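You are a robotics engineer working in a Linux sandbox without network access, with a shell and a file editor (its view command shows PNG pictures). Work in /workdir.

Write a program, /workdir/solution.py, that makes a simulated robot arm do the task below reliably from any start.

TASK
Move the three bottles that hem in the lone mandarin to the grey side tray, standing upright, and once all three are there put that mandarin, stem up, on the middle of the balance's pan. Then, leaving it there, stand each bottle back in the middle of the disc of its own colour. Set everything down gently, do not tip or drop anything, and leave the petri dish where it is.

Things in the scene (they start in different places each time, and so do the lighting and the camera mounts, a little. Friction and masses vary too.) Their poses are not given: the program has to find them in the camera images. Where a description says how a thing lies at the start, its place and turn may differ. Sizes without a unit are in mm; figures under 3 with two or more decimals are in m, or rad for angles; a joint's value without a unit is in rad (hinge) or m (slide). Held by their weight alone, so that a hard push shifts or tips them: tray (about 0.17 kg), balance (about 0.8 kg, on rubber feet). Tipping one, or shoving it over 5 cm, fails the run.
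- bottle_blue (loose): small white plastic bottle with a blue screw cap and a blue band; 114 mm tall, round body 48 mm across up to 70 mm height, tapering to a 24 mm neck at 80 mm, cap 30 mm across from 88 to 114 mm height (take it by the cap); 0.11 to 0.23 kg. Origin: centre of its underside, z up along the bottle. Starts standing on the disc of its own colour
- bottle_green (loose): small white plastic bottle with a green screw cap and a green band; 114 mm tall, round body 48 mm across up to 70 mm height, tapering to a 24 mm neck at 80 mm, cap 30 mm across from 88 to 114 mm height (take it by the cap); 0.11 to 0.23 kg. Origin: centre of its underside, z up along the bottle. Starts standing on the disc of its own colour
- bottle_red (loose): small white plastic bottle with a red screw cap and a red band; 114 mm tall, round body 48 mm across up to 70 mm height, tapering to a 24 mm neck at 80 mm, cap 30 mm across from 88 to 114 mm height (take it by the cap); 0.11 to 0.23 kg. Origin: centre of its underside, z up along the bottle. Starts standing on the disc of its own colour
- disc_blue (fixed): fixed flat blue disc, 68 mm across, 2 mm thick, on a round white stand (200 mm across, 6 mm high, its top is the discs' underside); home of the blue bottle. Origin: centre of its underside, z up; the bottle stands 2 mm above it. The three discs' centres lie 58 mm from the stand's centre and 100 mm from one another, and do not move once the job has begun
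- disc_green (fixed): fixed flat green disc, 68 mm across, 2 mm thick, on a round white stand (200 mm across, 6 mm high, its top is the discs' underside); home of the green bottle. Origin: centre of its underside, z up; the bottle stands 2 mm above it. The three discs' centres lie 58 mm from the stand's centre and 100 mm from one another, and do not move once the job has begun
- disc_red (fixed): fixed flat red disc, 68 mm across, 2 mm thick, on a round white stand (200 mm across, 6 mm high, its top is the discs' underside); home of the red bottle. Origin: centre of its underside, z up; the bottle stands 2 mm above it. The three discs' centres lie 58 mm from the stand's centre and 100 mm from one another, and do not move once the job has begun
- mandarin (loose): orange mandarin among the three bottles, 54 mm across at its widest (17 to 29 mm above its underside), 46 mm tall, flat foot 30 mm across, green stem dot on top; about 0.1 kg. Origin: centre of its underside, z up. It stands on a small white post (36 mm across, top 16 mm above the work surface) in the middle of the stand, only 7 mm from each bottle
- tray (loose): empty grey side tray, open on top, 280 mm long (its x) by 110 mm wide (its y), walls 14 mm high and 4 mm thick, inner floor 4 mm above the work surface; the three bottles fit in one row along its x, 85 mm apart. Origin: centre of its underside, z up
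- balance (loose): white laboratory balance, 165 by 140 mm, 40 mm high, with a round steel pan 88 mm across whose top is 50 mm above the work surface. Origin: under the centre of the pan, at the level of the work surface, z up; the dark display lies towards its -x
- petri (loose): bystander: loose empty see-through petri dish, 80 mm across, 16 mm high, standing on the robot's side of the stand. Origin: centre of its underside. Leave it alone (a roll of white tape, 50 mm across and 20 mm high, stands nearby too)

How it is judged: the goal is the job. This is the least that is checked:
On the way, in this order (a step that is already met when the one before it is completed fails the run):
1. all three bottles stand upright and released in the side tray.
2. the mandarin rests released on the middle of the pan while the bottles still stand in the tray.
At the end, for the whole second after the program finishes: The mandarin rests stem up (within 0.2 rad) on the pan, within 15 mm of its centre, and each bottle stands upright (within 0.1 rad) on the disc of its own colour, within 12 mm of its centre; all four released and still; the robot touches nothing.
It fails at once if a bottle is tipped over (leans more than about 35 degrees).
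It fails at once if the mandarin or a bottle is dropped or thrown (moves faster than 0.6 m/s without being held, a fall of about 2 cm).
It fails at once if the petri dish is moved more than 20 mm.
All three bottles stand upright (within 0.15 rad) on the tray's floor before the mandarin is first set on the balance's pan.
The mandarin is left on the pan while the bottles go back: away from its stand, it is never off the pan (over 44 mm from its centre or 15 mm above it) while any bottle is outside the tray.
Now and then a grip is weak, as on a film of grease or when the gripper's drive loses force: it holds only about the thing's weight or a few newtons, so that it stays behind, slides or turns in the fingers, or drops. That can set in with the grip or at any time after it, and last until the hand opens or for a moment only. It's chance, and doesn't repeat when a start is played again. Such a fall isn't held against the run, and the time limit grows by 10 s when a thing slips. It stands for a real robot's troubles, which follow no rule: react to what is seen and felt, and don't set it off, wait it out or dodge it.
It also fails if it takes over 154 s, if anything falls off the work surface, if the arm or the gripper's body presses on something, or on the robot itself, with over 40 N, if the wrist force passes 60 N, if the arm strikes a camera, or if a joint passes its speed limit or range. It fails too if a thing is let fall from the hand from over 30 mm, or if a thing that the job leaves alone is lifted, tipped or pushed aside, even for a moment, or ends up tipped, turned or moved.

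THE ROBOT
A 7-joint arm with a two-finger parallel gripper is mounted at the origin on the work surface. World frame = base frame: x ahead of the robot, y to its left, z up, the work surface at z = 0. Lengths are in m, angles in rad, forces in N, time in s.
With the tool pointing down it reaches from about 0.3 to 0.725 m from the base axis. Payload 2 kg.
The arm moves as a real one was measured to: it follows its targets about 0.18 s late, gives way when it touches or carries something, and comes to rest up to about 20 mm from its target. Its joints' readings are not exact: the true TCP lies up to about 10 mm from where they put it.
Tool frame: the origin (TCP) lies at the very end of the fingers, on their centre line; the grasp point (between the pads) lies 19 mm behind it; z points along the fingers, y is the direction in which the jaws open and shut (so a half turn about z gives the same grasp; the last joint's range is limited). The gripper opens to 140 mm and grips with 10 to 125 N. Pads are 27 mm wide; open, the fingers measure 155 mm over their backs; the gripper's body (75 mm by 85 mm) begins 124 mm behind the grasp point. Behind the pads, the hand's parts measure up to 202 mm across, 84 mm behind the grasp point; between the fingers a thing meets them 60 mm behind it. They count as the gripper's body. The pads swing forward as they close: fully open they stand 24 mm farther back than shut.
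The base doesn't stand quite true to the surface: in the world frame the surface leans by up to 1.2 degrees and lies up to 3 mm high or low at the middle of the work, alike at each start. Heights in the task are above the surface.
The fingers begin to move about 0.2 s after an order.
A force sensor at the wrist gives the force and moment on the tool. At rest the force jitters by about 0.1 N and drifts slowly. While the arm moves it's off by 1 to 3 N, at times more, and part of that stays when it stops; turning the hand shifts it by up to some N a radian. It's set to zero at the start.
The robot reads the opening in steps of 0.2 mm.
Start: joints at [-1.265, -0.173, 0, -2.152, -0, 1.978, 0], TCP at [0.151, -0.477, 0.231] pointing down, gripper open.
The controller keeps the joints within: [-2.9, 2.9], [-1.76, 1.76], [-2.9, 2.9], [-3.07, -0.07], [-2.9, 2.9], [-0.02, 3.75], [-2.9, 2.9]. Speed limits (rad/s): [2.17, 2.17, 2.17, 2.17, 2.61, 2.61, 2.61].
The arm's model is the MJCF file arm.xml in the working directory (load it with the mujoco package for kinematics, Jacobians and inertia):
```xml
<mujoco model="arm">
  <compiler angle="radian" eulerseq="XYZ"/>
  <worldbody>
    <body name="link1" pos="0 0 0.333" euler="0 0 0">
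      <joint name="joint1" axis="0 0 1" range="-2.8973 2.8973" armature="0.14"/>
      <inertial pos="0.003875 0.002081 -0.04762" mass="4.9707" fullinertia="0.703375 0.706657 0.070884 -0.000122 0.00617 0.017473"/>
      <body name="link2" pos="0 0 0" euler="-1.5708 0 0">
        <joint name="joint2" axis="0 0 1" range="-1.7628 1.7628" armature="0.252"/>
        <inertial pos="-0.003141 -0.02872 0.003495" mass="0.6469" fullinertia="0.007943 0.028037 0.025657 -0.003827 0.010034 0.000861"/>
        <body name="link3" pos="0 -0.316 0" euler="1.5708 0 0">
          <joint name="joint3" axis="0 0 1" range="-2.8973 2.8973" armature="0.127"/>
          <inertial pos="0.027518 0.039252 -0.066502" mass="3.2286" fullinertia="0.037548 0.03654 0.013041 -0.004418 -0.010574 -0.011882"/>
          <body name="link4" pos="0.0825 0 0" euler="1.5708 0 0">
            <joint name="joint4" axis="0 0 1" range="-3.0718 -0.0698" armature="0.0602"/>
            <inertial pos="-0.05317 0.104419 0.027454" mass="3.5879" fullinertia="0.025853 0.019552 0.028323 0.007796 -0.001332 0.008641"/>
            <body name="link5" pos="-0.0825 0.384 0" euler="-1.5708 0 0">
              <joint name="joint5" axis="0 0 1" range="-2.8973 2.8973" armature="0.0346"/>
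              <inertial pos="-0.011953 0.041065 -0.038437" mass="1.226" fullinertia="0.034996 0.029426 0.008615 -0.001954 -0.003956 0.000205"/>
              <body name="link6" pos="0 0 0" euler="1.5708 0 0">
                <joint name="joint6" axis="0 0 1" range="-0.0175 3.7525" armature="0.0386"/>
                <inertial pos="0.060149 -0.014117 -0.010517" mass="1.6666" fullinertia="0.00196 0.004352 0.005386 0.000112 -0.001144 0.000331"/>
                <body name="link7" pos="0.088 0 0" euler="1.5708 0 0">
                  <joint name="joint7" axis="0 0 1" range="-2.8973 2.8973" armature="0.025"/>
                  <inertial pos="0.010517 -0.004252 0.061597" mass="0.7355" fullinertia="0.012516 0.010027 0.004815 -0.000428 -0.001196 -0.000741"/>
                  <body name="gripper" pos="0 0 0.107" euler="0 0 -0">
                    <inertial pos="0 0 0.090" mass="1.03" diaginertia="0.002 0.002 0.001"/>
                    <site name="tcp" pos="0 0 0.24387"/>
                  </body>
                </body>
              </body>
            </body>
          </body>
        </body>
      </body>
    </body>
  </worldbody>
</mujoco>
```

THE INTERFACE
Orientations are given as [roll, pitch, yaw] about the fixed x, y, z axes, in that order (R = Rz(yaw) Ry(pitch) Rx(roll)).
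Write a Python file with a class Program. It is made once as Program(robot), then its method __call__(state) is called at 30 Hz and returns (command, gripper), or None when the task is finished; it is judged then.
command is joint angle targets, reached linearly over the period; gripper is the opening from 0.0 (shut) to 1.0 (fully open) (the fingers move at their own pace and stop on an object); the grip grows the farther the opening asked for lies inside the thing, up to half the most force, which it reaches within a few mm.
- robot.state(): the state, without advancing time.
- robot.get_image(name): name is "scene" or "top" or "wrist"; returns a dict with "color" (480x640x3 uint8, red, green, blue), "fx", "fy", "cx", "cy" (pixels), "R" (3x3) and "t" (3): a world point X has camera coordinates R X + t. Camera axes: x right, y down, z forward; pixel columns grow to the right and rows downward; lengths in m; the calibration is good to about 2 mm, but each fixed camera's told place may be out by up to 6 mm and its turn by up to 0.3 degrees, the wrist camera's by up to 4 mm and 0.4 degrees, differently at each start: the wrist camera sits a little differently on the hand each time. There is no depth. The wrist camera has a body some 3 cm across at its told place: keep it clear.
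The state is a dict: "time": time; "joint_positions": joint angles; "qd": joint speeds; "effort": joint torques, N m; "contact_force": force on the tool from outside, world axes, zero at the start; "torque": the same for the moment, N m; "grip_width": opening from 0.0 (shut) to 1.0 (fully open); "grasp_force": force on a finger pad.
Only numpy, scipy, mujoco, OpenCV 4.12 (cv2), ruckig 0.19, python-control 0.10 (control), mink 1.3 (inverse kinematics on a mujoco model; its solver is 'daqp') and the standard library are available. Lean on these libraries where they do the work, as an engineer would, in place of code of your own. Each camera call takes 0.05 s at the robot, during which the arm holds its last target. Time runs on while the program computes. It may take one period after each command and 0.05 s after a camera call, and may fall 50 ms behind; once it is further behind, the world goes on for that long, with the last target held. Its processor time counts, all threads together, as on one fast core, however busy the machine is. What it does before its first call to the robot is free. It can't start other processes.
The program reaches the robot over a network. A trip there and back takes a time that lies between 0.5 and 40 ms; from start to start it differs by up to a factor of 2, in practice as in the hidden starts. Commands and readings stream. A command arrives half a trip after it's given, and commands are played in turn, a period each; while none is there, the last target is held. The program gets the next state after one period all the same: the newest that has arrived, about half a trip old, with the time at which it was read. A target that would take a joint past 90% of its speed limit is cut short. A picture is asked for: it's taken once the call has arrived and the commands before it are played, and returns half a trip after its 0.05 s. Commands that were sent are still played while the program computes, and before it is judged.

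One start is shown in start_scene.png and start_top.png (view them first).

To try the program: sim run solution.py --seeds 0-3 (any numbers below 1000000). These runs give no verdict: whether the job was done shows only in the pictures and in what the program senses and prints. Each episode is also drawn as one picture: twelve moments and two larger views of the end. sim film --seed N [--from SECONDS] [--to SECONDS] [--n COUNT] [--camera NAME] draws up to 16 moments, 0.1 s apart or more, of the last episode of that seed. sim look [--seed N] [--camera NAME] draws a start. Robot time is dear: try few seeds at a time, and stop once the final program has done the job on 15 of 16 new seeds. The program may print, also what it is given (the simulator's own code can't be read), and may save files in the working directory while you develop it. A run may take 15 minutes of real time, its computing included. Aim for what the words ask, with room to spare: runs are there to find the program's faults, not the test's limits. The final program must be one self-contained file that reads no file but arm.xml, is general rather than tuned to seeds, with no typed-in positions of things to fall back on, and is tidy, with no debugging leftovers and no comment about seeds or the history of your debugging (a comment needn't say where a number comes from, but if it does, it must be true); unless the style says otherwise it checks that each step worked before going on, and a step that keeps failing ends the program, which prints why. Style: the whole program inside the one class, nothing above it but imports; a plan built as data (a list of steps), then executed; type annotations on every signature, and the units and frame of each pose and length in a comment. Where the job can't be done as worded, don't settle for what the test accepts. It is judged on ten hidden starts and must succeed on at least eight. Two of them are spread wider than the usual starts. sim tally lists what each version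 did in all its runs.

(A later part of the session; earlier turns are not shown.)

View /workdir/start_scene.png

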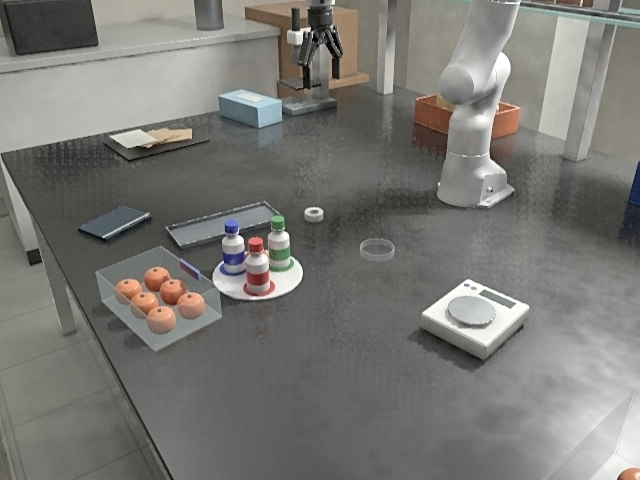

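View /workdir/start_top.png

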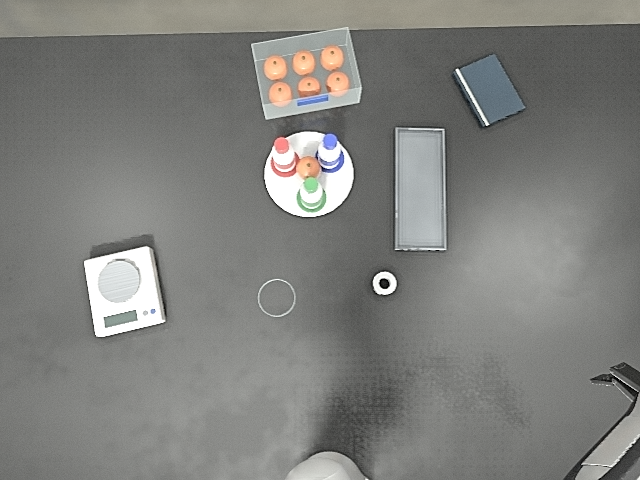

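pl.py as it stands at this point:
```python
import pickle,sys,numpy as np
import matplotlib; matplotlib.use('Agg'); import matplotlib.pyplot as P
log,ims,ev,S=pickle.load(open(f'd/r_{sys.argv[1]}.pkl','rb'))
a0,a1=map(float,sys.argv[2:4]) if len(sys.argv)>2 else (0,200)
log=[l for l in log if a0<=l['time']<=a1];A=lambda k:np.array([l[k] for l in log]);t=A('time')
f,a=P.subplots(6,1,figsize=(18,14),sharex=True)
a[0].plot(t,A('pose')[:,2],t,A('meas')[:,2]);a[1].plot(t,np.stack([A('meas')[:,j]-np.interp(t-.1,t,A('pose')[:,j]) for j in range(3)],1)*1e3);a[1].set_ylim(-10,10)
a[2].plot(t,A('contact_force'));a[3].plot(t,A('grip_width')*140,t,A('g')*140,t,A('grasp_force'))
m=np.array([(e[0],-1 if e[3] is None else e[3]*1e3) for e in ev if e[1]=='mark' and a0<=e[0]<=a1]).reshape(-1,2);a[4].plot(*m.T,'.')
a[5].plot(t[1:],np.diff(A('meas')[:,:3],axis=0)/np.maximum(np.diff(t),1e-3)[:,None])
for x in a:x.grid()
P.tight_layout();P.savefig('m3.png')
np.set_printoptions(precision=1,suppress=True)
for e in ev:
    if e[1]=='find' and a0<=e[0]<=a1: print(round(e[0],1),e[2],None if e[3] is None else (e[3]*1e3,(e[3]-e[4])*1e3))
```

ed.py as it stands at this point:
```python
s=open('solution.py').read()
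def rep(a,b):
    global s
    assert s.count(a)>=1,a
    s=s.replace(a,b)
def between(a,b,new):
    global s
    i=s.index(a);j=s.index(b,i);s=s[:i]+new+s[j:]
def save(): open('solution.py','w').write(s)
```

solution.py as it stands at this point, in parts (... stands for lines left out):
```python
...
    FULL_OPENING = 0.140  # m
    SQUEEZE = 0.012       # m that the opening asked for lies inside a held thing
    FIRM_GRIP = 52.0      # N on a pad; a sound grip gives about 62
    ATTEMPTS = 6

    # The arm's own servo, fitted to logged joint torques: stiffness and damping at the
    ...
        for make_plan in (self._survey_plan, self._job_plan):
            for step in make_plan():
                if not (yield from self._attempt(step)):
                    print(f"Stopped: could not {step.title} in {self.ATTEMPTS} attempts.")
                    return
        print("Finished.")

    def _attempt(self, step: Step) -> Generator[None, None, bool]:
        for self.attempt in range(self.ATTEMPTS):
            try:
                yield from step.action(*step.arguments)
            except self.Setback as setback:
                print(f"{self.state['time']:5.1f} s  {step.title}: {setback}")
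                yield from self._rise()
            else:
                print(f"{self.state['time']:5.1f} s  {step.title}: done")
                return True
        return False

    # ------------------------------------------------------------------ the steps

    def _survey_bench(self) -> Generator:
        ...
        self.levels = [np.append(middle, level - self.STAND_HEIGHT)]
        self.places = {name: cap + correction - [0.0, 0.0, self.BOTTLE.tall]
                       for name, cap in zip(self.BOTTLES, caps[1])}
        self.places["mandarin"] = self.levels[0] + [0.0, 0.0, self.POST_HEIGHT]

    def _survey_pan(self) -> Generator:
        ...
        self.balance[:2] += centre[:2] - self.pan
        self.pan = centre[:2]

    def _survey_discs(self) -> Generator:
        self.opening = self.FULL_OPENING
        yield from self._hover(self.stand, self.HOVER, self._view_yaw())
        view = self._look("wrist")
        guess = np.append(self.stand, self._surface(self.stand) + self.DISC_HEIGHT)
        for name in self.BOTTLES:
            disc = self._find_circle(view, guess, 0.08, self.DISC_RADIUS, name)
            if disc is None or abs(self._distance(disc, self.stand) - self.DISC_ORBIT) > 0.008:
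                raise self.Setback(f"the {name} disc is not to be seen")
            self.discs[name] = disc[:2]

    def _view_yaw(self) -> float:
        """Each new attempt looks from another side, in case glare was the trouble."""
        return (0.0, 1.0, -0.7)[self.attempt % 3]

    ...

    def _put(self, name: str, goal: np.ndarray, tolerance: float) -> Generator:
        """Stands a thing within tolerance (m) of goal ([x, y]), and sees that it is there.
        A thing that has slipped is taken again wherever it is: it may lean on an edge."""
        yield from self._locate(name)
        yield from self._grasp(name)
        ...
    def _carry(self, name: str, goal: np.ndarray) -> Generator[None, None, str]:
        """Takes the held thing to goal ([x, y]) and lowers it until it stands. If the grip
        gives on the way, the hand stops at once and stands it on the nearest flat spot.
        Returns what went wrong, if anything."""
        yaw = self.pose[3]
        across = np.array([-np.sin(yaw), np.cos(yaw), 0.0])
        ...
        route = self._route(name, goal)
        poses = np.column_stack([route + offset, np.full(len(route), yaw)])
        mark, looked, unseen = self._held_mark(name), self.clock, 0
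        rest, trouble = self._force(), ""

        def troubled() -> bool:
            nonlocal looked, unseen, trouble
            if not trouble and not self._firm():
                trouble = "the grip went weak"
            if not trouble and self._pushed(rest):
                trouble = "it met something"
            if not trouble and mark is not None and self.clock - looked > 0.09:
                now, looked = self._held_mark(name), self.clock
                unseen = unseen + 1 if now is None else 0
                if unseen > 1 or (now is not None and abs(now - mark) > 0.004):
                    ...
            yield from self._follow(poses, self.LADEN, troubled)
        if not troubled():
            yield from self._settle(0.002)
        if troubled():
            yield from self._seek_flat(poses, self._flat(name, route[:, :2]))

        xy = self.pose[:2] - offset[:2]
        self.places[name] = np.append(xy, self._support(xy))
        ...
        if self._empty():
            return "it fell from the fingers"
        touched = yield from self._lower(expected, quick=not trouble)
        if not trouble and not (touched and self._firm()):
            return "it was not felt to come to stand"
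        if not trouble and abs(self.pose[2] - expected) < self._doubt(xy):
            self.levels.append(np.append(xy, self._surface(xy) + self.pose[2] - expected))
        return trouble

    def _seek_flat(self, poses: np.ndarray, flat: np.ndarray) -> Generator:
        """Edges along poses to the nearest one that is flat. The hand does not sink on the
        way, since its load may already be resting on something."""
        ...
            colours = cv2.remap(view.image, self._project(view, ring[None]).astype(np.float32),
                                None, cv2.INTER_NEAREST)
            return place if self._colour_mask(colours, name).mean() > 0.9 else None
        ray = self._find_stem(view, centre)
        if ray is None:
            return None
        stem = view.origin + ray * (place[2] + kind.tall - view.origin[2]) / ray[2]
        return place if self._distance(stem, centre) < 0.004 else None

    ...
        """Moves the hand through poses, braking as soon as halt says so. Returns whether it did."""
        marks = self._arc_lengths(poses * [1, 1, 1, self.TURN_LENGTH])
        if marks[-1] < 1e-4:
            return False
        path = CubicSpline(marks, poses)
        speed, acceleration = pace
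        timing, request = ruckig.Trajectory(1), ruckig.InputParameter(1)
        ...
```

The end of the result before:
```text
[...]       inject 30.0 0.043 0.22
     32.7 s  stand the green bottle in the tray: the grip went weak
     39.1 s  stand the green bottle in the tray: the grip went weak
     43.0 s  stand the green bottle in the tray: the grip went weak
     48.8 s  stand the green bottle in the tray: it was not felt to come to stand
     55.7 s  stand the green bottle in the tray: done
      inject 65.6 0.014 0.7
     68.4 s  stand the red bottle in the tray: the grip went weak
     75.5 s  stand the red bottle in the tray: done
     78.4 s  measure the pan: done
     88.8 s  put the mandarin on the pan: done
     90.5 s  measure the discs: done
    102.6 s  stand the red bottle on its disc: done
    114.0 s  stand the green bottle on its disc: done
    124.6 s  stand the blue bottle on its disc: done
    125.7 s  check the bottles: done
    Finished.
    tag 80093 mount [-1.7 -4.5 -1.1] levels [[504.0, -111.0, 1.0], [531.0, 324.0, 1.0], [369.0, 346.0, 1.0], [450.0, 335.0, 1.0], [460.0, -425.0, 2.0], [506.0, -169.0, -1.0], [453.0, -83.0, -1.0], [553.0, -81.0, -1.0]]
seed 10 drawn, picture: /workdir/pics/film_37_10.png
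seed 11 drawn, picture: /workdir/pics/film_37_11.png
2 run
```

```bash
cd /workdir; python pl.py 80093 26 58; cat > loc.py <<'E'
import pickle,sys,cv2,numpy as np
T=[]
for tag in sys.argv[1:]:
    log,ims,ev,S=pickle.load(open(f'd/r_{tag}.pkl','rb'))
    for t,nm,v in ims:
        if nm=='_locate' and t<80:
            im=cv2.imdecode(v[0],1)[100:400,180:480,::-1].copy();cv2.putText(im,f'{t:.1f}',(5,25),0,.8,(0,255,255),2);T.append(cv2.resize(im,None,fx=.7,fy=.7,interpolation=3))
while len(T)%9:T.append(T[0]*0)
cv2.imwrite('m.png',np.vstack([np.hstack(T[i:i+9]) for i in range(0,len(T),9)]))
E
python loc.py 63932 80093
```

View /workdir/m3.png

View /workdir/m.png

```text
33.6 green (array([366.3, 240.6,   1.2]), array([-0. , -7.4, -0. ]))
40.2 green (array([369.9, 344. ,   5.3]), array([ 1.2, -0.1, -0. ]))
44.0 green (array([370.1, 343.3,   5.3]), array([ 0.6, -0.7, -0. ]))
49.9 green (array([369.8, 345.8,   5.3]), array([ 1.1, -0.5, -0. ]))
55.7 green (array([369.7, 346.2,   5.1]), array([ 1. , -0.1, -0.2]))
58.0 red (array([ 506.1, -167.7,    8.8]), array([ 0.7, -0.5, -0. ]))
```

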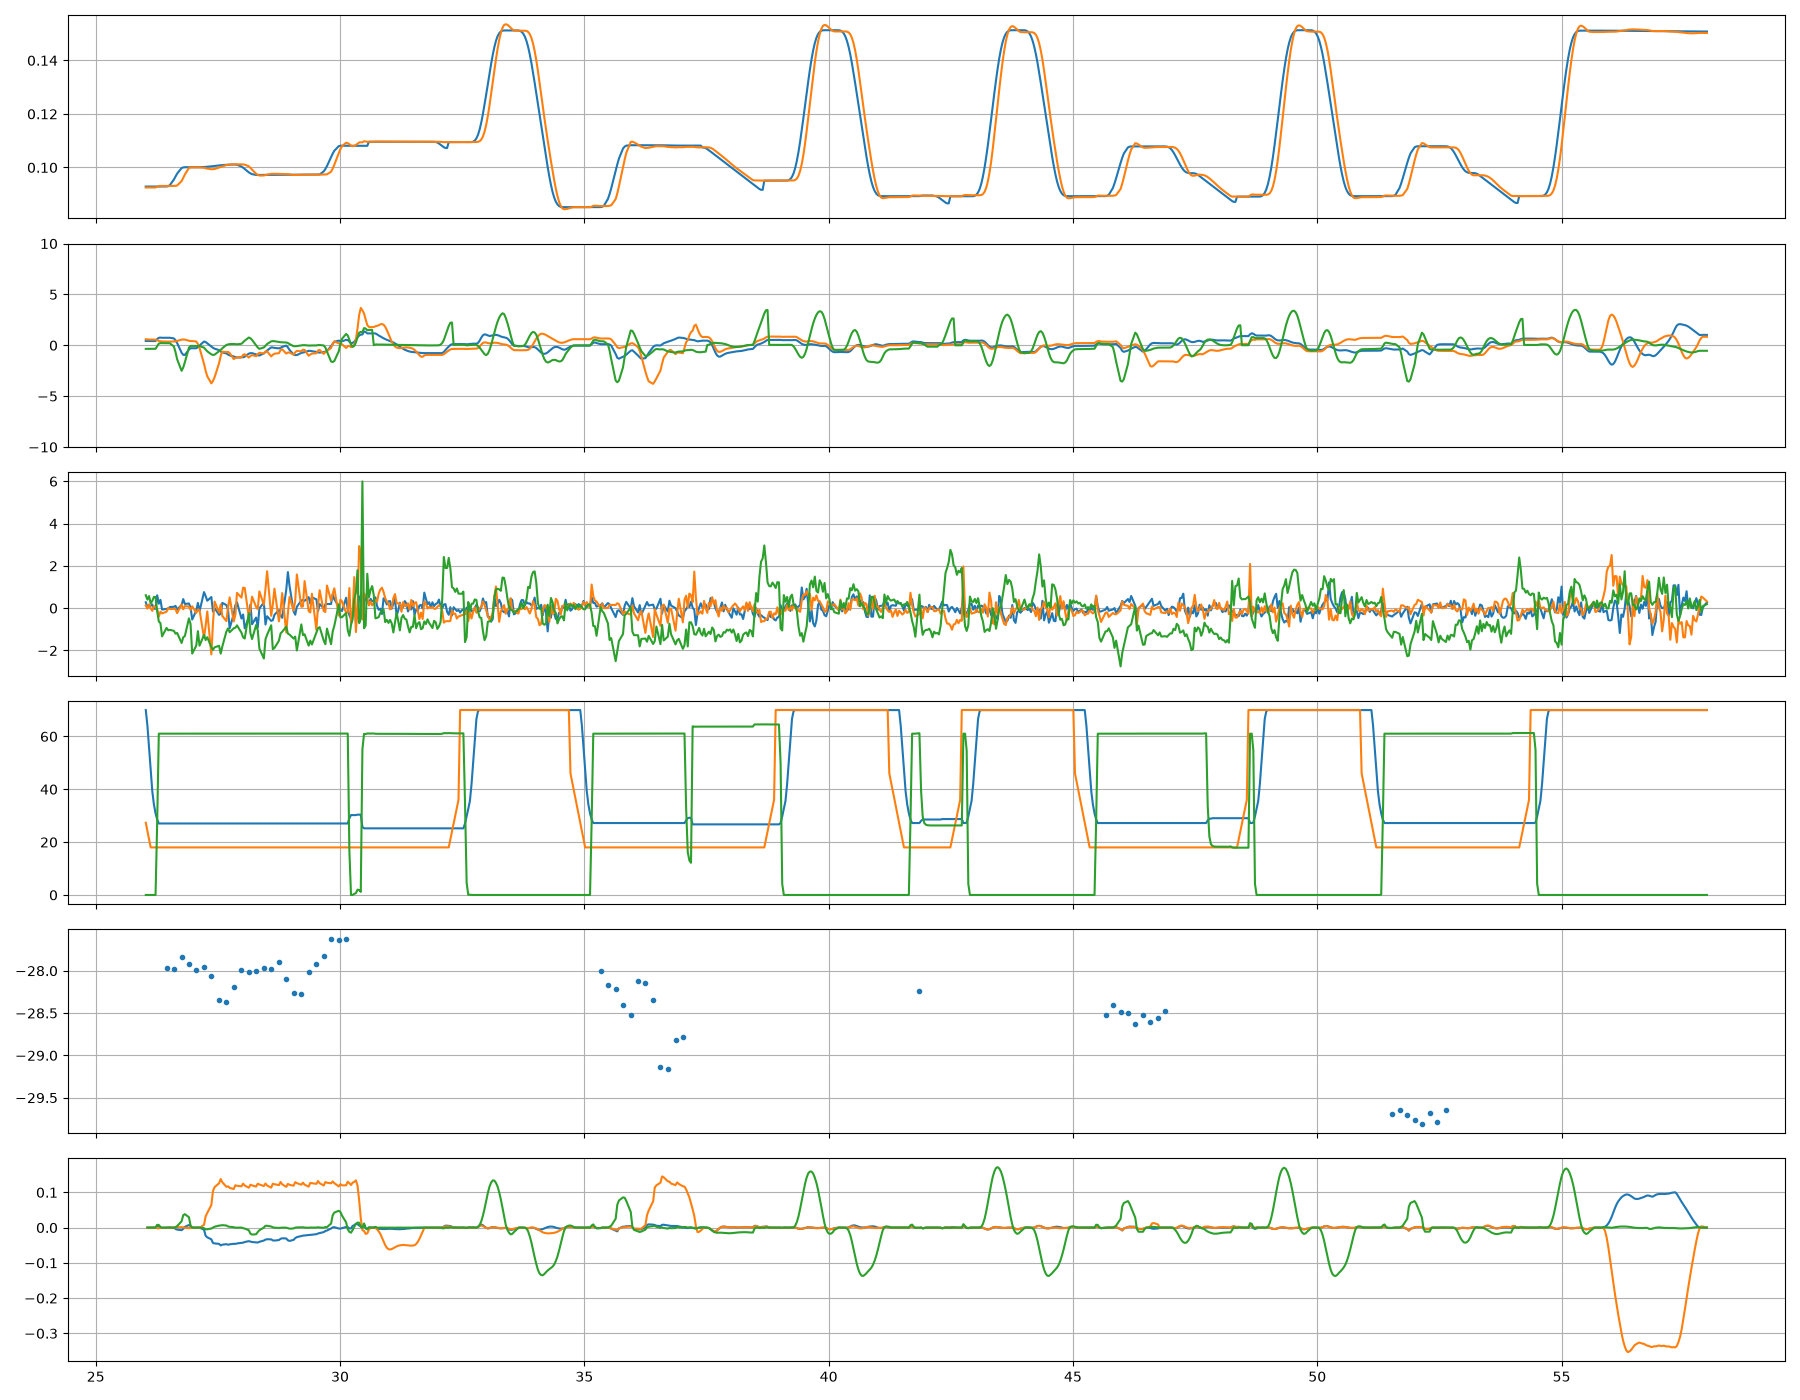

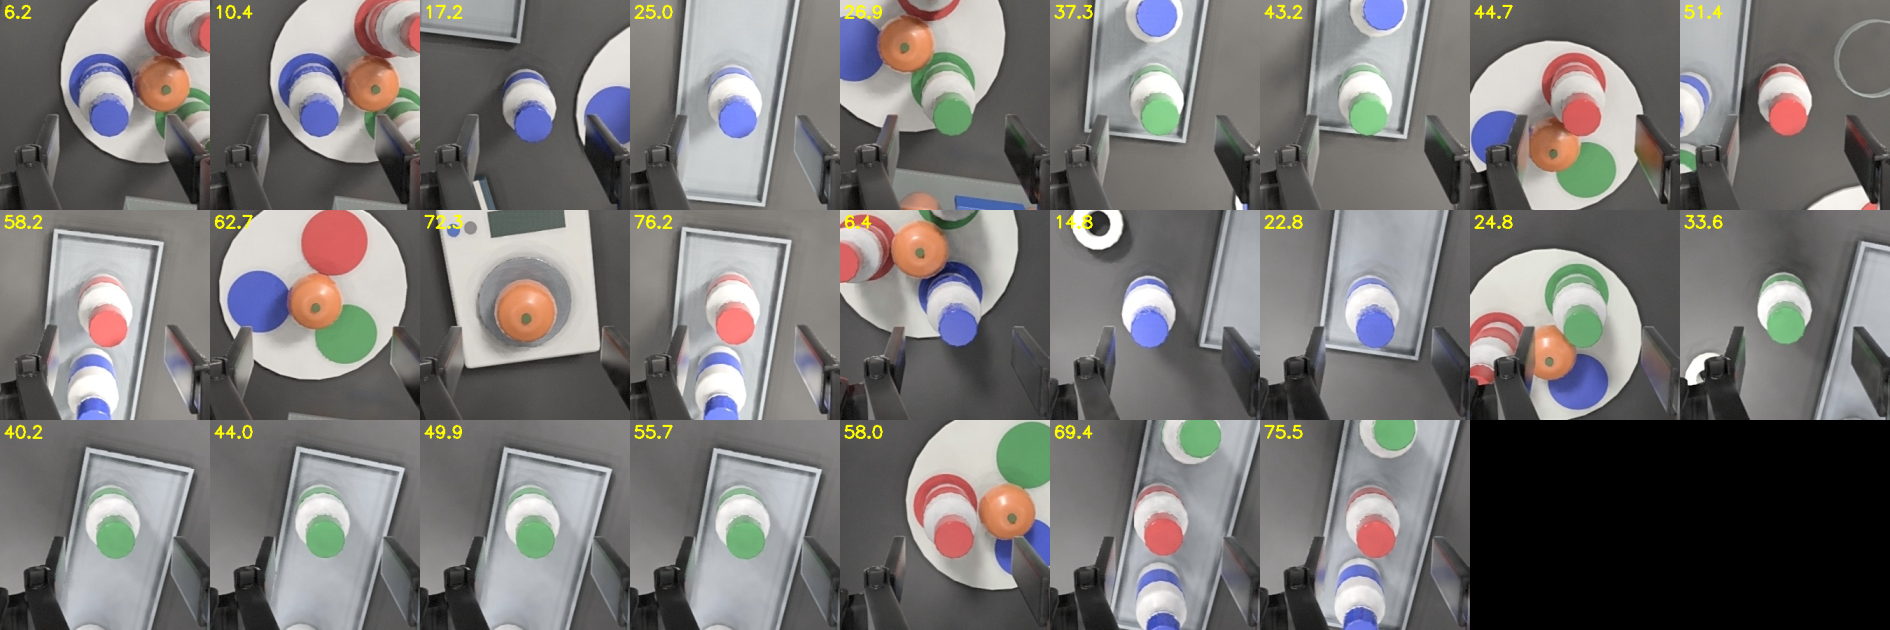

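```bash
cd /workdir; python - <<'E'
from ed import *
rep("ATTEMPTS = 6","ATTEMPTS = 8")
rep('''        if troubled():
            yield from self._seek_flat(poses, self._flat(name, route[:, :2]))
''','''        if troubled():
            yield from self._seek_flat(poses, self._flat(name, route[:, :2]))
''')
rep('''        rest, trouble = self._force(), ""

        def troubled() -> bool:
            nonlocal looked, unseen, trouble
            if not trouble and not self._firm():
                trouble = "the grip went weak"
            if not trouble and self._pushed(rest):
                trouble = "it met something"
            if not trouble and mark is not None and self.clock - looked > 0.09:
''','''        rest, trouble, arrived = self._force(), "", False

        def troubled() -> bool:
            nonlocal looked, unseen, trouble, arrived
            if trouble:
                return True
            arrived = self._distance(self._position(), poses[-1]) < 0.008
            if not self._firm():
                trouble = "the grip went weak"
            elif self._pushed(rest):
                trouble = "it met something"
            elif mark is not None and self.clock - looked > 0.09:
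''')
between('        if not trouble and not (touched','    def _seek_flat','''        if touched and self._firm() and not trouble and abs(self.pose[2] - expected) < self._doubt(xy):
            self.levels.append(np.append(xy, self._surface(xy) + self.pose[2] - expected))
        if arrived and (trouble or not self._firm()):
            self._report(f"{name}: {trouble or 'the grip went weak'} over its goal")
        return "" if arrived else trouble

''')
rep("Returns what went wrong, if anything.","Returns what kept it from its goal, if anything.")
rep("A thing that has slipped is taken again wherever it is: it may lean on an edge.","A thing that slipped on the way is taken again wherever it is: it may lean on an edge.")
rep('''print(f"{self.state['time']:5.1f} s  {step.title}: {setback}")''','''self._report(f"{step.title}: {setback}")''')
rep('''print(f"{self.state['time']:5.1f} s  {step.title}: done")''','''self._report(f"{step.title}: done")''')
rep('''                    print(f"Stopped: could not {step.title} in {self.ATTEMPTS} attempts.")
''','''                    return
''')
rep("                    return\n                    return\n","                    return\n")
rep('''        print("Finished.")''','''        self._report("finished")''')
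rep('''        for self.attempt in range(self.ATTEMPTS):''','''        reason = ""
        for self.attempt in range(self.ATTEMPTS):''')
rep('''                self._report(f"{step.title}: {setback}")''','''                reason = str(setback)
                self._report(f"{step.title}: {reason}")''')
rep('''        return False

    # ------------------------------------------------------------------ the steps''','''        self._report(f"stopped: could not {step.title} in {self.ATTEMPTS} attempts: {reason}")
        return False

    def _report(self, text: str) -> None:
        print(f"{self.state['time']:5.1f} s  {text}")

    # ------------------------------------------------------------------ the steps''')
between('    def _survey_discs','    def _view_yaw','''    def _survey_discs(self) -> Generator:
        """Measures each disc, now bare, round the spot where its bottle stood."""
        self.opening = self.FULL_OPENING
        yield from self._hover(self.stand, self.HOVER, self._view_yaw())
        view = self._look("wrist")
        for name, xy in self.discs.items():
            guess = np.append(xy, self._surface(xy) + self.DISC_HEIGHT)
            disc = self._find_circle(view, guess, 0.012, self.DISC_RADIUS)
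            if disc is None or abs(self._distance(disc, self.stand) - self.DISC_ORBIT) > 0.006:
                raise self.Setback(f"the {name} disc is not to be seen")
            xy[:] = disc[:2]

''')
rep('''        self.places["mandarin"] = self.levels''','''        self.discs = {name: place[:2].copy() for name, place in self.places.items()}
        self.places["mandarin"] = self.levels''')
rep('''        ray = self._find_stem(view, centre)
        if ray is None:
''','''        ray = self._find_stem(view, centre)
        boxed = np.any(self._distance(self.clutter, place) < self.clutter[:, 2])
        if ray is None or boxed:
''')
save()
E
cat solution.py; awk 'length>100' solution.py | wc -l
```

```text
from __future__ import annotations

from collections import deque
from typing import Any, Callable, Generator, NamedTuple

import cv2
import mink
import mujoco
import numpy as np
import ruckig
from scipy.interpolate import CubicSpline
from scipy.ndimage import maximum_filter1d, uniform_filter1d
from scipy.optimize import least_squares


class Program:
    """Clears three bottles into the tray, weighs the mandarin, and puts the bottles back.

    Units and frames, unless a comment says otherwise: lengths in m, angles in rad, forces
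    in N, time in s. Points are in the world frame as the joint readings give it; what the
    top camera finds is shifted into that frame. A hand pose is [x, y, z, yaw] of the
    TCP in the world frame, the fingers pointing straight down. The place of a thing is the
    centre of its underside, world frame. A height is measured up from the work surface.

    Things are carried just above the bench and round whatever stands on it, and are watched
    on the way, so that one that slips comes to stand while it is still between the pads.
    """

    class Step(NamedTuple):
        title: str
        action: Callable[..., Generator]
        arguments: tuple = ()

    class Kind(NamedTuple):
        radius: float      # m, of the body
        foot: float        # m, radius of the flat underside
        tall: float        # m, underside to top
        grip_width: float  # m, across the part that is gripped
        tcp_height: float  # m, TCP above the underside when gripped
        opening: float     # m, of the jaws on the way in and out

    class View(NamedTuple):
        image: np.ndarray     # RGB
        matrix: np.ndarray    # intrinsics, pixels
        rotation: np.ndarray  # world frame to camera frame
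        origin: np.ndarray    # m, place of the camera, world frame

    class Setback(Exception):
        """A step did not work, and may be tried again."""

    # The things, m: radii, sizes along their own x and y, and heights.
    BOTTLE = Kind(0.024, 0.024, 0.114, 0.030, 0.084, 0.070)
    MANDARIN = Kind(0.027, 0.015, 0.046, 0.054, 0.008, 0.090)
    CAP_TOP_RADIUS = 0.0147
    STAND_RADIUS, STAND_HEIGHT = 0.100, 0.006
    DISC_RADIUS, DISC_HEIGHT, DISC_ORBIT = 0.034, 0.008, 0.058
    POST_RADIUS, POST_HEIGHT = 0.018, 0.016
    TRAY_SIZE, TRAY_FLOOR, TRAY_HEIGHT, SLOT_PITCH = (0.280, 0.110), 0.004, 0.014, 0.082
    BALANCE_SIZE, BALANCE_HEIGHT = (0.165, 0.140), 0.040
    PAN_RADIUS, PAN_HEIGHT = 0.044, 0.050
    PETRI_RADIUS, PETRI_HEIGHT = 0.040, 0.016
    TAPE_RADIUS, TAPE_HEIGHT = 0.025, 0.020
    BOX_MARGIN = 0.060  # from a boxed mandarin's centre out to the box's wall
    BOTTLES = ("red", "green", "blue")
    # OpenCV hue, its tolerance, and the least saturation.
    COLOURS = {"red": (0, 5, 60), "green": (63, 20, 35), "blue": (116, 12, 55),
               "mandarin": (12, 7, 60)}

    # Heights, m: of the TCP when travelling and when surveying.
    HOVER, SURVEY = 0.150, 0.200
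    REACH = (0.29, 0.74)  # m from the base axis
    # Speed (m/s) and acceleration (m/s^2) along a path.
    TRAVEL, NEAR, LADEN, CREEP = (0.35, 0.8), (0.12, 0.5), (0.125, 0.35), (0.014, 0.3)
    TURN_LENGTH = 0.22    # m of path that one rad of turning counts as
    FULL_OPENING = 0.140  # m
    SQUEEZE = 0.012       # m that the opening asked for lies inside a held thing
    FIRM_GRIP = 52.0      # N on a pad; a sound grip gives about 62
    ATTEMPTS = 8

    # The arm's own servo, fitted to logged joint torques: stiffness and damping at the
    # joints (N m/rad, N m s/rad) and at the flange (N/m, N s/m, then as at the joints),
    # dry friction and steady load (N m), and the delay from command to reading (s).
    JOINT_STIFFNESS = np.diag([40.0, 30.0, 50.0, 25.0, 35.0, 25.0, 10.0])
    JOINT_DAMPING = np.diag([4.0, 6.5, 5.0, 5.0, 3.0, 2.4, 1.1])
    FLANGE_STIFFNESS = np.diag([400.0] * 3 + [15.0] * 3)
    FLANGE_DAMPING = np.diag([40.0] * 3 + [2.0] * 3)
    FRICTION = np.array([0.85, 1.1, 0.85, 1.0, 0.7, 0.73, 0.42])
    STEADY_LOAD = np.array([0.0, -2.1, 0.0, 0.9, 0.0, 0.0, 0.0])
    DELAY, PERIOD = 0.10, 1 / 30

    def __init__(self, robot: Any) -> None:
        self.robot = robot
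        self.model = mujoco.MjModel.from_xml_path("arm.xml")
        self.data = mujoco.MjData(self.model)
        self.configuration = mink.Configuration(self.model)
        self.hand_task = mink.FrameTask("tcp", "site", position_cost=1.0, orientation_cost=0.5)
        self.elbow_task = mink.PostureTask(self.model, cost=0.02 * np.eye(7)[2])
        self.elbow_task.set_target(np.zeros(7))
        self.limits = [mink.ConfigurationLimit(self.model, min_distance_from_limits=0.05)]

        self.state: dict[str, Any] = {"time": 0.0}
        self.clock = 0.0                   # s; paces the motions, and skips long pauses
        self.pose = np.zeros(4)            # the hand pose to follow
        self.opening = self.FULL_OPENING   # m, asked of the jaws
        self.trail: deque = deque(maxlen=12)  # rows of [time, joint angles, joint speeds]
        self.integral = np.zeros(7)        # N m
        self.mount_shift = np.zeros(3)     # m, of the wrist camera, in its own frame
        # The wrist camera in a frame at the TCP, with x the tool's x and z up the fingers.
        self.hand_view: Program.View | None = None

        # What has been found: [x, y] or [x, y, yaw] in m and rad, world frame.
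        self.stand, self.pan = np.zeros(2), np.zeros(2)
        self.tray, self.balance = np.zeros(3), np.zeros(3)
        self.clutter = np.zeros((0, 3))    # rows of [x, y, radius] to keep away from
        self.lowest = 0.0                  # m, least height at which things are carried
        self.levels: list[np.ndarray] = []  # points [x, y, z] on the work surface
        self.places: dict[str, np.ndarray] = {}
        self.discs: dict[str, np.ndarray] = {}
        self.attempt = 0                   # failed attempts at the present step
        self.routine = self._execute()

    def __call__(self, state: dict[str, Any]) -> tuple[np.ndarray, float] | None:
        self._take(state)
        try:
            next(self.routine)
        except StopIteration:
            return None
        return self._servo(), self.opening / self.FULL_OPENING

    def _take(self, state: dict[str, Any]) -> None:
        self.clock += min(state["time"] - self.state["time"], 0.1)
        self.state = state

    # ------------------------------------------------------------------ the plan

    def _survey_plan(self) -> list[Step]:
        return [self.Step("find the things on the bench", self._survey_bench),
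                self.Step("find the bottles", self._survey_bottles)]

    def _job_plan(self) -> list[Step]:
        """The bottle nearest the tray leaves first, and so opens the way for the others."""
        axis = np.array([np.cos(self.tray[2]), np.sin(self.tray[2])])  # tray's x, world frame
        row = sorted(self.BOTTLES, key=lambda name: self.places[name][:2] @ axis)
        slots = {name: self.tray[:2] + (i - 1) * self.SLOT_PITCH * axis  # m, world frame
                 for i, name in enumerate(row)}
        order = sorted(row, key=lambda name: np.linalg.norm(self.places[name][:2] - slots[name]))
        return [
            *(self.Step(f"stand the {name} bottle in the tray", self._to_tray, (name, slots[name]))
              for name in order),
            self.Step("measure the pan", self._survey_pan),
            self.Step("put the mandarin on the pan", self._to_pan),
            self.Step("measure the discs", self._survey_discs),
            *(self.Step(f"stand the {name} bottle on its disc", self._to_disc, (name,))
              for name in reversed(order)),
            self.Step("check the bottles", self._check_bottles),
        ]

    def _execute(self) -> Generator:
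        self.configuration.update(np.array(self.state["joint_positions"]))
        position, rotation = self._forward(self.state["joint_positions"])
        self.pose = np.append(position, np.arctan2(rotation[1, 0], rotation[0, 0]))
        for make_plan in (self._survey_plan, self._job_plan):
            for step in make_plan():
                if not (yield from self._attempt(step)):
                    return
        self._report("finished")

    def _attempt(self, step: Step) -> Generator[None, None, bool]:
        reason = ""
        for self.attempt in range(self.ATTEMPTS):
            try:
                yield from step.action(*step.arguments)
            except self.Setback as setback:
                reason = str(setback)
                self._report(f"{step.title}: {reason}")
                yield from self._rise()
            else:
                self._report(f"{step.title}: done")
                return True
        self._report(f"stopped: could not {step.title} in {self.ATTEMPTS} attempts: {reason}")
        return False

    def _report(self, text: str) -> None:
        print(f"{self.state['time']:5.1f} s  {text}")

    # ------------------------------------------------------------------ the steps

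    def _survey_bench(self) -> Generator:
        """Finds the layout in the top camera's picture, by the things' outlines."""
        yield
        view = self._look("top")
        grid = self._grid(np.array([0.52, 0.0]), (0.36, 0.62), 0.002)  # the reachable bench

        def find(label: str, height: float, outlines: list[np.ndarray],
                 allowed: np.ndarray | float = 1.0) -> tuple[np.ndarray, int, float]:
            edges = self._edge_maps(self._plan_view(view, grid, height), 14.0)
            best = (np.zeros(2), 0, 0.0)
            for index, outline in enumerate(outlines):
                scores = self._outline_scores(edges, outline, 0.002) * allowed
                peak = np.unravel_index(scores.argmax(), scores.shape)
                if scores[peak] > best[2]:
                    best = (grid[peak].copy(), index, float(scores[peak]))
            if label and best[2] < 0.5:
                raise self.Setback(f"the {label} is not to be seen")
            return best

        def find_box(label: str, height: float, size: tuple[float, float],
                     allowed: np.ndarray) -> np.ndarray:
            yaws = np.radians(np.arange(-90, 90, 2))
            centre, index, _ = find(label, height, [self._rectangle(size, y) for y in yaws], allowed)
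            return np.append(centre, yaws[index])

        self.stand = find("stand", self.STAND_HEIGHT, [self._circle(self.STAND_RADIUS)])[0]
        free = self._distance(grid, self.stand) > self.STAND_RADIUS
        fruit = self._colour_mask(self._plan_view(view, grid, 0.03), "mandarin") * free
        _, _, stats, centres = cv2.connectedComponentsWithStats(
            cv2.erode(fruit, np.ones((7, 7), np.uint8)))
        boxed = [grid[int(row), int(column)] for (column, row), area
                 in zip(centres[1:], stats[1:, cv2.CC_STAT_AREA]) if area > 60]
        clutter = [[*centre, self.BOX_MARGIN] for centre in boxed
                   if self._distance(centre, self.stand) > self.STAND_RADIUS + 0.03]
        for *centre, radius in clutter:
            free &= self._distance(grid, np.array(centre)) > radius
        rim = (self.TRAY_SIZE[0] - 0.004, self.TRAY_SIZE[1] - 0.004)  # m, middle of the walls
        self.tray = find_box("tray", self.TRAY_HEIGHT, rim, free)
        free &= self._box_distance(grid, self.tray, self.TRAY_SIZE) > 0.015
        self.balance = find_box("balance", self.BALANCE_HEIGHT, self.BALANCE_SIZE, free)
        from_balance = self._box_distance(grid, self.balance, self.BALANCE_SIZE)
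        self.pan = find("", self.PAN_HEIGHT, [self._circle(self.PAN_RADIUS)],
                        from_balance < -0.045)[0]
        free &= from_balance > 0.015
        self.lowest = 0.012
        for radius, height in ((self.TAPE_RADIUS, self.TAPE_HEIGHT),
                               (self.PETRI_RADIUS, self.PETRI_HEIGHT)):
            centre, _, score = find("", height, [self._circle(radius)], free)
            if score < 0.55:  # it may be anywhere
                self.lowest = max(self.lowest, height + 0.008)
            clutter.append([*centre, radius])
            free &= self._distance(grid, centre) > radius + 0.02
        self.clutter = np.array(clutter)

    def _survey_bottles(self) -> Generator:
        """Views the stand at two turns of the hand. The stand's size gives its level; how far
        the caps seem to move with the turn gives the wrist camera's true place on the hand."""
        self.mount_shift = np.zeros(3)
        cap_rise = self.DISC_HEIGHT + self.BOTTLE.tall - self.STAND_HEIGHT  # m above the stand
        views, stands, caps = [], [], []
        for yaw in self._view_yaw() + np.array([-1.2, 0.2]):
            yield from self._move(np.array([*self.stand, self.SURVEY, yaw]), self.TRAVEL)
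            yield from self._settle()
            views.append(self._look("wrist"))
            stands.append(self._find_circle(views[-1], np.append(self.stand, self.STAND_HEIGHT),
                                            0.03, self.STAND_RADIUS - 0.0004, by_size=True))
            if stands[-1] is None:
                raise self.Setback("the stand is not to be seen")
        level = np.mean(stands, axis=0)[2]
        for view, stand in zip(views, stands):
            guess = np.append(stand[:2], level + cap_rise)
            caps.append([self._find_cap(view, name, guess, 0.08) for name in self.BOTTLES])
            if any(cap is None for cap in caps[-1]):
                raise self.Setback("a cap is not to be seen")
        apart = (np.array(caps[1]) - caps[0])[:, :2]
        if np.abs(apart - apart.mean(axis=0)).max() > 0.003:
            raise self.Setback("the two views of the caps disagree")
        turn = (views[0].rotation.T @ views[1].rotation)[:2, :2]
        correction = np.append(np.linalg.solve(turn - np.eye(2), apart.mean(axis=0)), 0.0)
        self.mount_shift = views[1].rotation @ correction
        position, rotation = self._forward(self.state["joint_positions"])
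        axes = rotation * [1.0, -1.0, -1.0]
        self.hand_view = views[1]._replace(rotation=views[1].rotation @ axes,
                                           origin=(views[1].origin + correction - position) @ axes)

        middle = (stands[1] + correction)[:2]
        shift = middle - self.stand  # m, top camera's frame to the joint readings' frame
        for found in (self.stand, self.pan, self.tray, self.balance, self.clutter):
            found[..., :2] += shift
        self.levels = [np.append(middle, level - self.STAND_HEIGHT)]
        self.places = {name: cap + correction - [0.0, 0.0, self.BOTTLE.tall]
                       for name, cap in zip(self.BOTTLES, caps[1])}
        self.discs = {name: place[:2].copy() for name, place in self.places.items()}
        self.places["mandarin"] = self.levels[0] + [0.0, 0.0, self.POST_HEIGHT]

    def _survey_pan(self) -> Generator:
        self.opening = self.FULL_OPENING
        yield from self._hover(self.pan, self.HOVER, self._view_yaw())
< truncated lines 286-692 >
...normal in outline:
            i, j = round(x / cell), round(y / cell)
            edge = edges[round(normal / np.pi * 12) % 12]
            total[max(-i, 0):rows - max(i, 0), max(-j, 0):columns - max(j, 0)] += \
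                edge[max(i, 0):rows + min(i, 0), max(j, 0):columns + min(j, 0)]
        return total / len(outline)

    @staticmethod
    def _circle(radius: float, count: int = 48) -> np.ndarray:
        """An outline: rows of [x, y] from its centre and the normal's direction, world axes."""
        angles = np.arange(count) * 2 * np.pi / count
        return np.column_stack([radius * np.cos(angles), radius * np.sin(angles), angles])

    @staticmethod
    def _rectangle(size: tuple[float, float], yaw: float) -> np.ndarray:
        """An outline like _circle's."""
        rows = []
        for side in range(4):
            normal = yaw + side * np.pi / 2
            cos, sin = np.cos(normal), np.sin(normal)
            out, length = size[side % 2] / 2, size[1 - side % 2]
            rows += [[out * cos - u * sin, out * sin + u * cos, normal]
                     for u in np.linspace(-0.42, 0.42, 9) * length]
        return np.array(rows)

    def _find_circle(self, view: View, guess: np.ndarray, search: float, radius: float,
                     colour: str = "", by_size: bool = False,
                     far_side: bool = False) -> np.ndarray | None:
        """Centre of a level circle within search (m) of the point guess. Its z is the guess's
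        unless measured by_size; far_side uses only the rim away from the camera."""
        cell = 0.001 if search < 0.05 else 0.0015  # m
        grid = self._grid(guess[:2], (search + radius + 0.004,) * 2, cell)
        plan = self._plan_view(view, grid, guess[2])
        scores = self._outline_scores(self._edge_maps(plan, 14.0), self._circle(radius, 32), cell)
        if colour:
            patch = cv2.getStructuringElement(cv2.MORPH_ELLIPSE, (2 * int(radius / cell) - 1,) * 2)
            filled = cv2.filter2D(self._colour_mask(plan, colour), cv2.CV_32F, patch / patch.sum())
            scores *= filled * (filled > 0.55)
        scores *= self._distance(grid, guess) <= search
        peak = np.unravel_index(scores.argmax(), scores.shape)
        if scores[peak] < 0.15:
            return None
        centre = np.append(grid[peak], guess[2])
        spokes = self._circle(1.0, 60) * [1.0, 1.0, 0.0]
        if far_side:
            away = (centre - view.origin) * [1.0, 1.0, 0.0]
            spokes = spokes[spokes @ away > -0.35 * np.linalg.norm(away)]
        free = 3 if by_size else 2
        for reach in (5.0, 2.5):  # pixels
            pixels = self._rim_pixels(view, centre, spokes * radius, reach)
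            fit = least_squares(
                lambda x: self._rim_errors(view, pixels, np.append(x, centre[free:]), radius),
                centre[:free], loss="cauchy", f_scale=0.0004, x_scale=0.001, xtol=1e-5, gtol=None)
            centre[:free] = fit.x
        on_rim = np.abs(fit.fun) < 0.0009 + 0.015 * radius
        return centre if on_rim.mean() > 0.55 and abs(centre[2] - guess[2]) < 0.025 else None

    def _rim_pixels(self, view: View, centre: np.ndarray, spokes: np.ndarray,
                    reach: float) -> np.ndarray:
        """The steepest change of colour within reach (pixels) of the end of each spoke."""
        ends = self._project(view, centre + spokes)
        outward = ends - self._project(view, centre)
        outward /= np.linalg.norm(outward, axis=1, keepdims=True)
        samples = ends[:, None] + np.arange(-reach, reach + 0.1, 0.25)[:, None] * outward[:, None]
        colours = cv2.remap(view.image, samples.astype(np.float32), None, cv2.INTER_CUBIC,
                            borderMode=cv2.BORDER_REPLICATE).astype(float)
        steepest = np.linalg.norm(colours[:, 4:] - colours[:, :-4], axis=2).argmax(axis=1)
        return samples[np.arange(len(ends)), steepest + 2]

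    def _find_cap(self, view: View, name: str, guess: np.ndarray,
                  search: float) -> np.ndarray | None:
        """Centre of a cap's top. Its near side is left out: it blends into the cap's wall."""
        return self._find_circle(view, guess, search, self.CAP_TOP_RADIUS, name, far_side=True)

    def _find_stem(self, view: View, centre: np.ndarray) -> np.ndarray | None:
        """World direction of the ray to the stem dot of the mandarin seen round centre."""
        middle = self._project(view, centre)
        radius = view.matrix[0, 0] * self.MANDARIN.radius / np.linalg.norm(centre - view.origin)
        half = int(radius)
        patch = cv2.getRectSubPix(view.image, (2 * half + 1,) * 2, tuple(middle))
        peel = self._colour_mask(patch, "mandarin")
        red, green, blue = cv2.split(patch.astype(np.float32))
        count, labels, stats, centres = cv2.connectedComponentsWithStats(
            ((green > 0.93 * red) & (green > 1.08 * blue)).astype(np.uint8))
        best, ray = 0.6, None
        for label in range(1, count):  # the green dot that is best surrounded by peel
            if 0.008 < stats[label, cv2.CC_STAT_AREA] / (np.pi * radius ** 2) < 0.06:
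                distance = cv2.distanceTransform((labels != label).astype(np.uint8), cv2.DIST_L2, 3)
                share = peel[(distance > 2) & (distance < 6)].mean()
                if share > best:
                    best, ray = share, self._rays(view, [centres[label] - half + middle])[0]
        return ray

    def _find_thing(self, view: View, name: str, search: float) -> np.ndarray | None:
        """The place of a thing standing upright within search (m) of where it last was."""
        kind, place = self._kind(name), self.places[name]
        rise = np.array([0.0, 0.0, kind.tall if kind is self.BOTTLE else kind.tall / 2])
        for reach in (search, 0.015):  # again, at the level of what it turns out to stand on
            centre = (self._find_cap(view, name, place + rise, reach) if kind is self.BOTTLE
                      else self._find_circle(view, place + rise, reach, kind.radius, name))
            if centre is None:
                return None
            place = np.append(centre[:2], self._support(centre[:2]))
        if kind is self.BOTTLE:  # the band of a fallen bottle can pass for a cap, but is not round
            ring = centre + self._circle(0.85 * self.CAP_TOP_RADIUS) * [1.0, 1.0, 0.0]
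            colours = cv2.remap(view.image, self._project(view, ring[None]).astype(np.float32),
                                None, cv2.INTER_NEAREST)
            return place if self._colour_mask(colours, name).mean() > 0.9 else None
        ray = self._find_stem(view, centre)
        boxed = np.any(self._distance(self.clutter, place) < self.clutter[:, 2])
        if ray is None or boxed:
            return None
        stem = view.origin + ray * (place[2] + kind.tall - view.origin[2]) / ray[2]
        return place if self._distance(stem, centre) < 0.004 else None

    def _held_mark(self, name: str) -> float | None:
        """Where the held thing's top is along the fingers (m, tool z), judged by the direction
        in which the wrist camera sees it. The mark moves if the thing slides or turns."""
        kind = self._kind(name)
        view = self.hand_view._replace(image=self._look("wrist").image)
        top = np.array([0.0, 0.0, kind.tall - kind.tcp_height])
        if name == "mandarin":
            ray = self._find_stem(view, top - [0.0, 0.0, kind.tall / 2])
        else:
            cap = self._find_cap(view, name, top, 0.012)
            ray = None if cap is None else cap - view.origin
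        return None if ray is None else float(view.origin[0] * ray[2] / ray[0] - view.origin[2])

    # ------------------------------------------------------------------ moving

    def _hover(self, xy: np.ndarray, height: float = HOVER, yaw: float = 0.0) -> Generator:
        """Brings the hand to rest at a height (m) over xy, passing over everything."""
        yield from self._rise()
        xy = xy * np.clip(np.linalg.norm(xy), *self.REACH) / np.linalg.norm(xy)
        pose = np.array([*xy, self._surface(xy) + height, yaw])
        if np.abs(pose - self.pose).max() > 0.008:
            yield from self._move(pose, self.TRAVEL)
        yield from self._settle(0.003)

    def _rise(self) -> Generator:
        pose = self.pose.copy()
        pose[2] = self._surface(pose[:2]) + self.HOVER
        if pose[2] > self.pose[2] + 0.01:
            yield from self._move(pose, (0.2, 0.6))
        yield

    def _move(self, pose: np.ndarray, pace: tuple[float, float],
              halt: Callable[[], bool] | None = None) -> Generator[None, None, bool]:
        return (yield from self._follow(np.array([self.pose, pose]), pace, halt))

    def _follow(self, poses: np.ndarray, pace: tuple[float, float],
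                halt: Callable[[], bool] | None = None) -> Generator[None, None, bool]:
        """Moves the hand through poses, braking as soon as halt says so. Returns whether it did."""
        marks = self._arc_lengths(poses * [1, 1, 1, self.TURN_LENGTH])
        if marks[-1] < 1e-4:
            return False
        path = CubicSpline(marks, poses)
        speed, acceleration = pace
        timing, request = ruckig.Trajectory(1), ruckig.InputParameter(1)
        request.target_position, request.max_velocity = [marks[-1]], [speed]
        request.max_acceleration, request.max_jerk = [acceleration], [6 * acceleration]
        ruckig.Ruckig(1).calculate(request, timing)
        began, halted = self.clock - self.PERIOD, False
        while True:
            brake = not halted and halt is not None and halt()
            elapsed = min(self.clock - began, timing.duration)
            (along,), (velocity,), _ = timing.at_time(elapsed)
            if brake:
                request.control_interface = ruckig.ControlInterface.Velocity
                request.current_position, request.current_velocity = [along], [velocity]
                request.max_acceleration, request.max_jerk = [1.5], [30.0]
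                ruckig.Ruckig(1).calculate(request, timing)
                began, elapsed, halted = self.clock, 0.0, True
            self.pose = path(np.clip(along, 0.0, marks[-1]))
            yield
            if elapsed >= timing.duration:
                return halted

    @staticmethod
    def _arc_lengths(points: np.ndarray) -> np.ndarray:
        return np.append(0.0, np.cumsum(np.linalg.norm(np.diff(points, axis=0), axis=1)))

    def _settle(self, tolerance: float = 0.0012) -> Generator:
        """Waits, for a second at most, until the TCP rests within tolerance (m) of its pose."""
        yield from self._pause(0.1)
        yield from self._wait(lambda: np.linalg.norm(self._position() - self.pose[:3]) < tolerance
                              and np.abs(self.state["qd"]).max() < 0.015, 0.9)

    def _wait(self, condition: Callable[[], bool], longest: float) -> Generator:
        for _ in range(round(longest / self.PERIOD)):
            if condition():
                return
            yield

    def _pause(self, duration: float) -> Generator:
        yield from self._wait(lambda: False, duration)

    def _ease_jaws(self, first: float, last: float) -> Generator:
        """Takes the jaws from one opening (m) to another at 0.1 m/s."""
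        for self.opening in np.linspace(first, last, 2 + int(abs(last - first) / 0.1 / self.PERIOD)):
            yield

    def _width(self) -> float:
        return self.state["grip_width"] * self.FULL_OPENING

    def _firm(self) -> bool:
        return self.state["grasp_force"] > self.FIRM_GRIP

    def _empty(self) -> bool:
        """Whether the jaws have closed to the opening asked for, with nothing to stop them."""
        return self._width() < self.opening + 0.003

    def _force(self) -> np.ndarray:
        return np.array(self.state["contact_force"])

    def _pushed(self, rest: np.ndarray) -> bool:
        """Whether the force on the hand (N) is further from rest than its noise explains."""
        return bool(np.linalg.norm(self._force() - rest) > 7.0)

    def _forward(self, joints: np.ndarray) -> tuple[np.ndarray, np.ndarray]:
        """The TCP's position (m) and rotation in the world frame."""
        self.data.qpos[:] = joints
        mujoco.mj_fwdPosition(self.model, self.data)
        site = self.data.site("tcp")
        return site.xpos.copy(), site.xmat.reshape(3, 3).copy()

    def _position(self) -> np.ndarray:
        return self._forward(self.state["joint_positions"])[0]

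    def _inverse(self, pose: np.ndarray) -> np.ndarray:
        """Joint angles for a hand pose, near the last ones."""
        rotation = mink.SO3.from_rpy_radians(np.pi, 0.0, pose[3])
        self.hand_task.set_target(mink.SE3.from_rotation_and_translation(rotation, pose[:3]))
        for _ in range(3):
            velocity = mink.solve_ik(self.configuration, [self.hand_task, self.elbow_task], 1.0,
                                     "daqp", damping=1e-5, limits=self.limits)
            self.configuration.integrate_inplace(velocity, 1.0)
        return self.configuration.q

    def _servo(self) -> np.ndarray:
        """Joint targets that keep the soft, sticky arm on self.pose: the torques the motion
        needs and feedback on the error, turned into an offset through the arm's stiffness."""
        now, joints = self.clock, self._inverse(self.pose)
        if not self.trail:
            self.trail.append(np.concatenate([[now - self.PERIOD], joints, np.zeros(7)]))
        last = self.trail[-1]
        interval = max(now - last[0], self.PERIOD / 2)
        speeds = (joints - last[1:8]) / interval
        accelerations = (speeds - last[8:]) / interval
        self.trail.append(np.concatenate([[now], joints, speeds]))
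        trail = np.array(self.trail).T
        due = np.array([np.interp(now - self.DELAY, trail[0], row) for row in trail[1:]])
        error = due[:7] - self.state["joint_positions"]
        speed_error = due[7:] - self.state["qd"]

        self._forward(joints)
        jacobian, inertial = np.zeros((6, 7)), np.zeros(7)
        mujoco.mj_jacBody(self.model, self.data, jacobian[:3], jacobian[3:],
                          self.model.body("gripper").id)
        mujoco.mj_mulM(self.model, self.data, inertial, accelerations)
        stiffness = self.JOINT_STIFFNESS + jacobian.T @ self.FLANGE_STIFFNESS @ jacobian
        damping = self.JOINT_DAMPING + jacobian.T @ self.FLANGE_DAMPING @ jacobian
        if np.linalg.norm(self._force()) < 3.5:  # N; no winding up against a contact
            self.integral = np.clip(self.integral + 2.2 * self.PERIOD * stiffness @ error, -4.0, 4.0)
        heading = np.tanh(speeds / 0.01 + (error + 0.06 * speed_error) / 0.002)
        torque = (inertial + damping @ (speeds + 0.4 * speed_error) + 0.85 * self.FRICTION * heading
                  + self.STEADY_LOAD + self.integral)
        return np.clip(joints + 0.4 * error + np.linalg.solve(stiffness, torque),
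                       *self.model.jnt_range.T)
6
```

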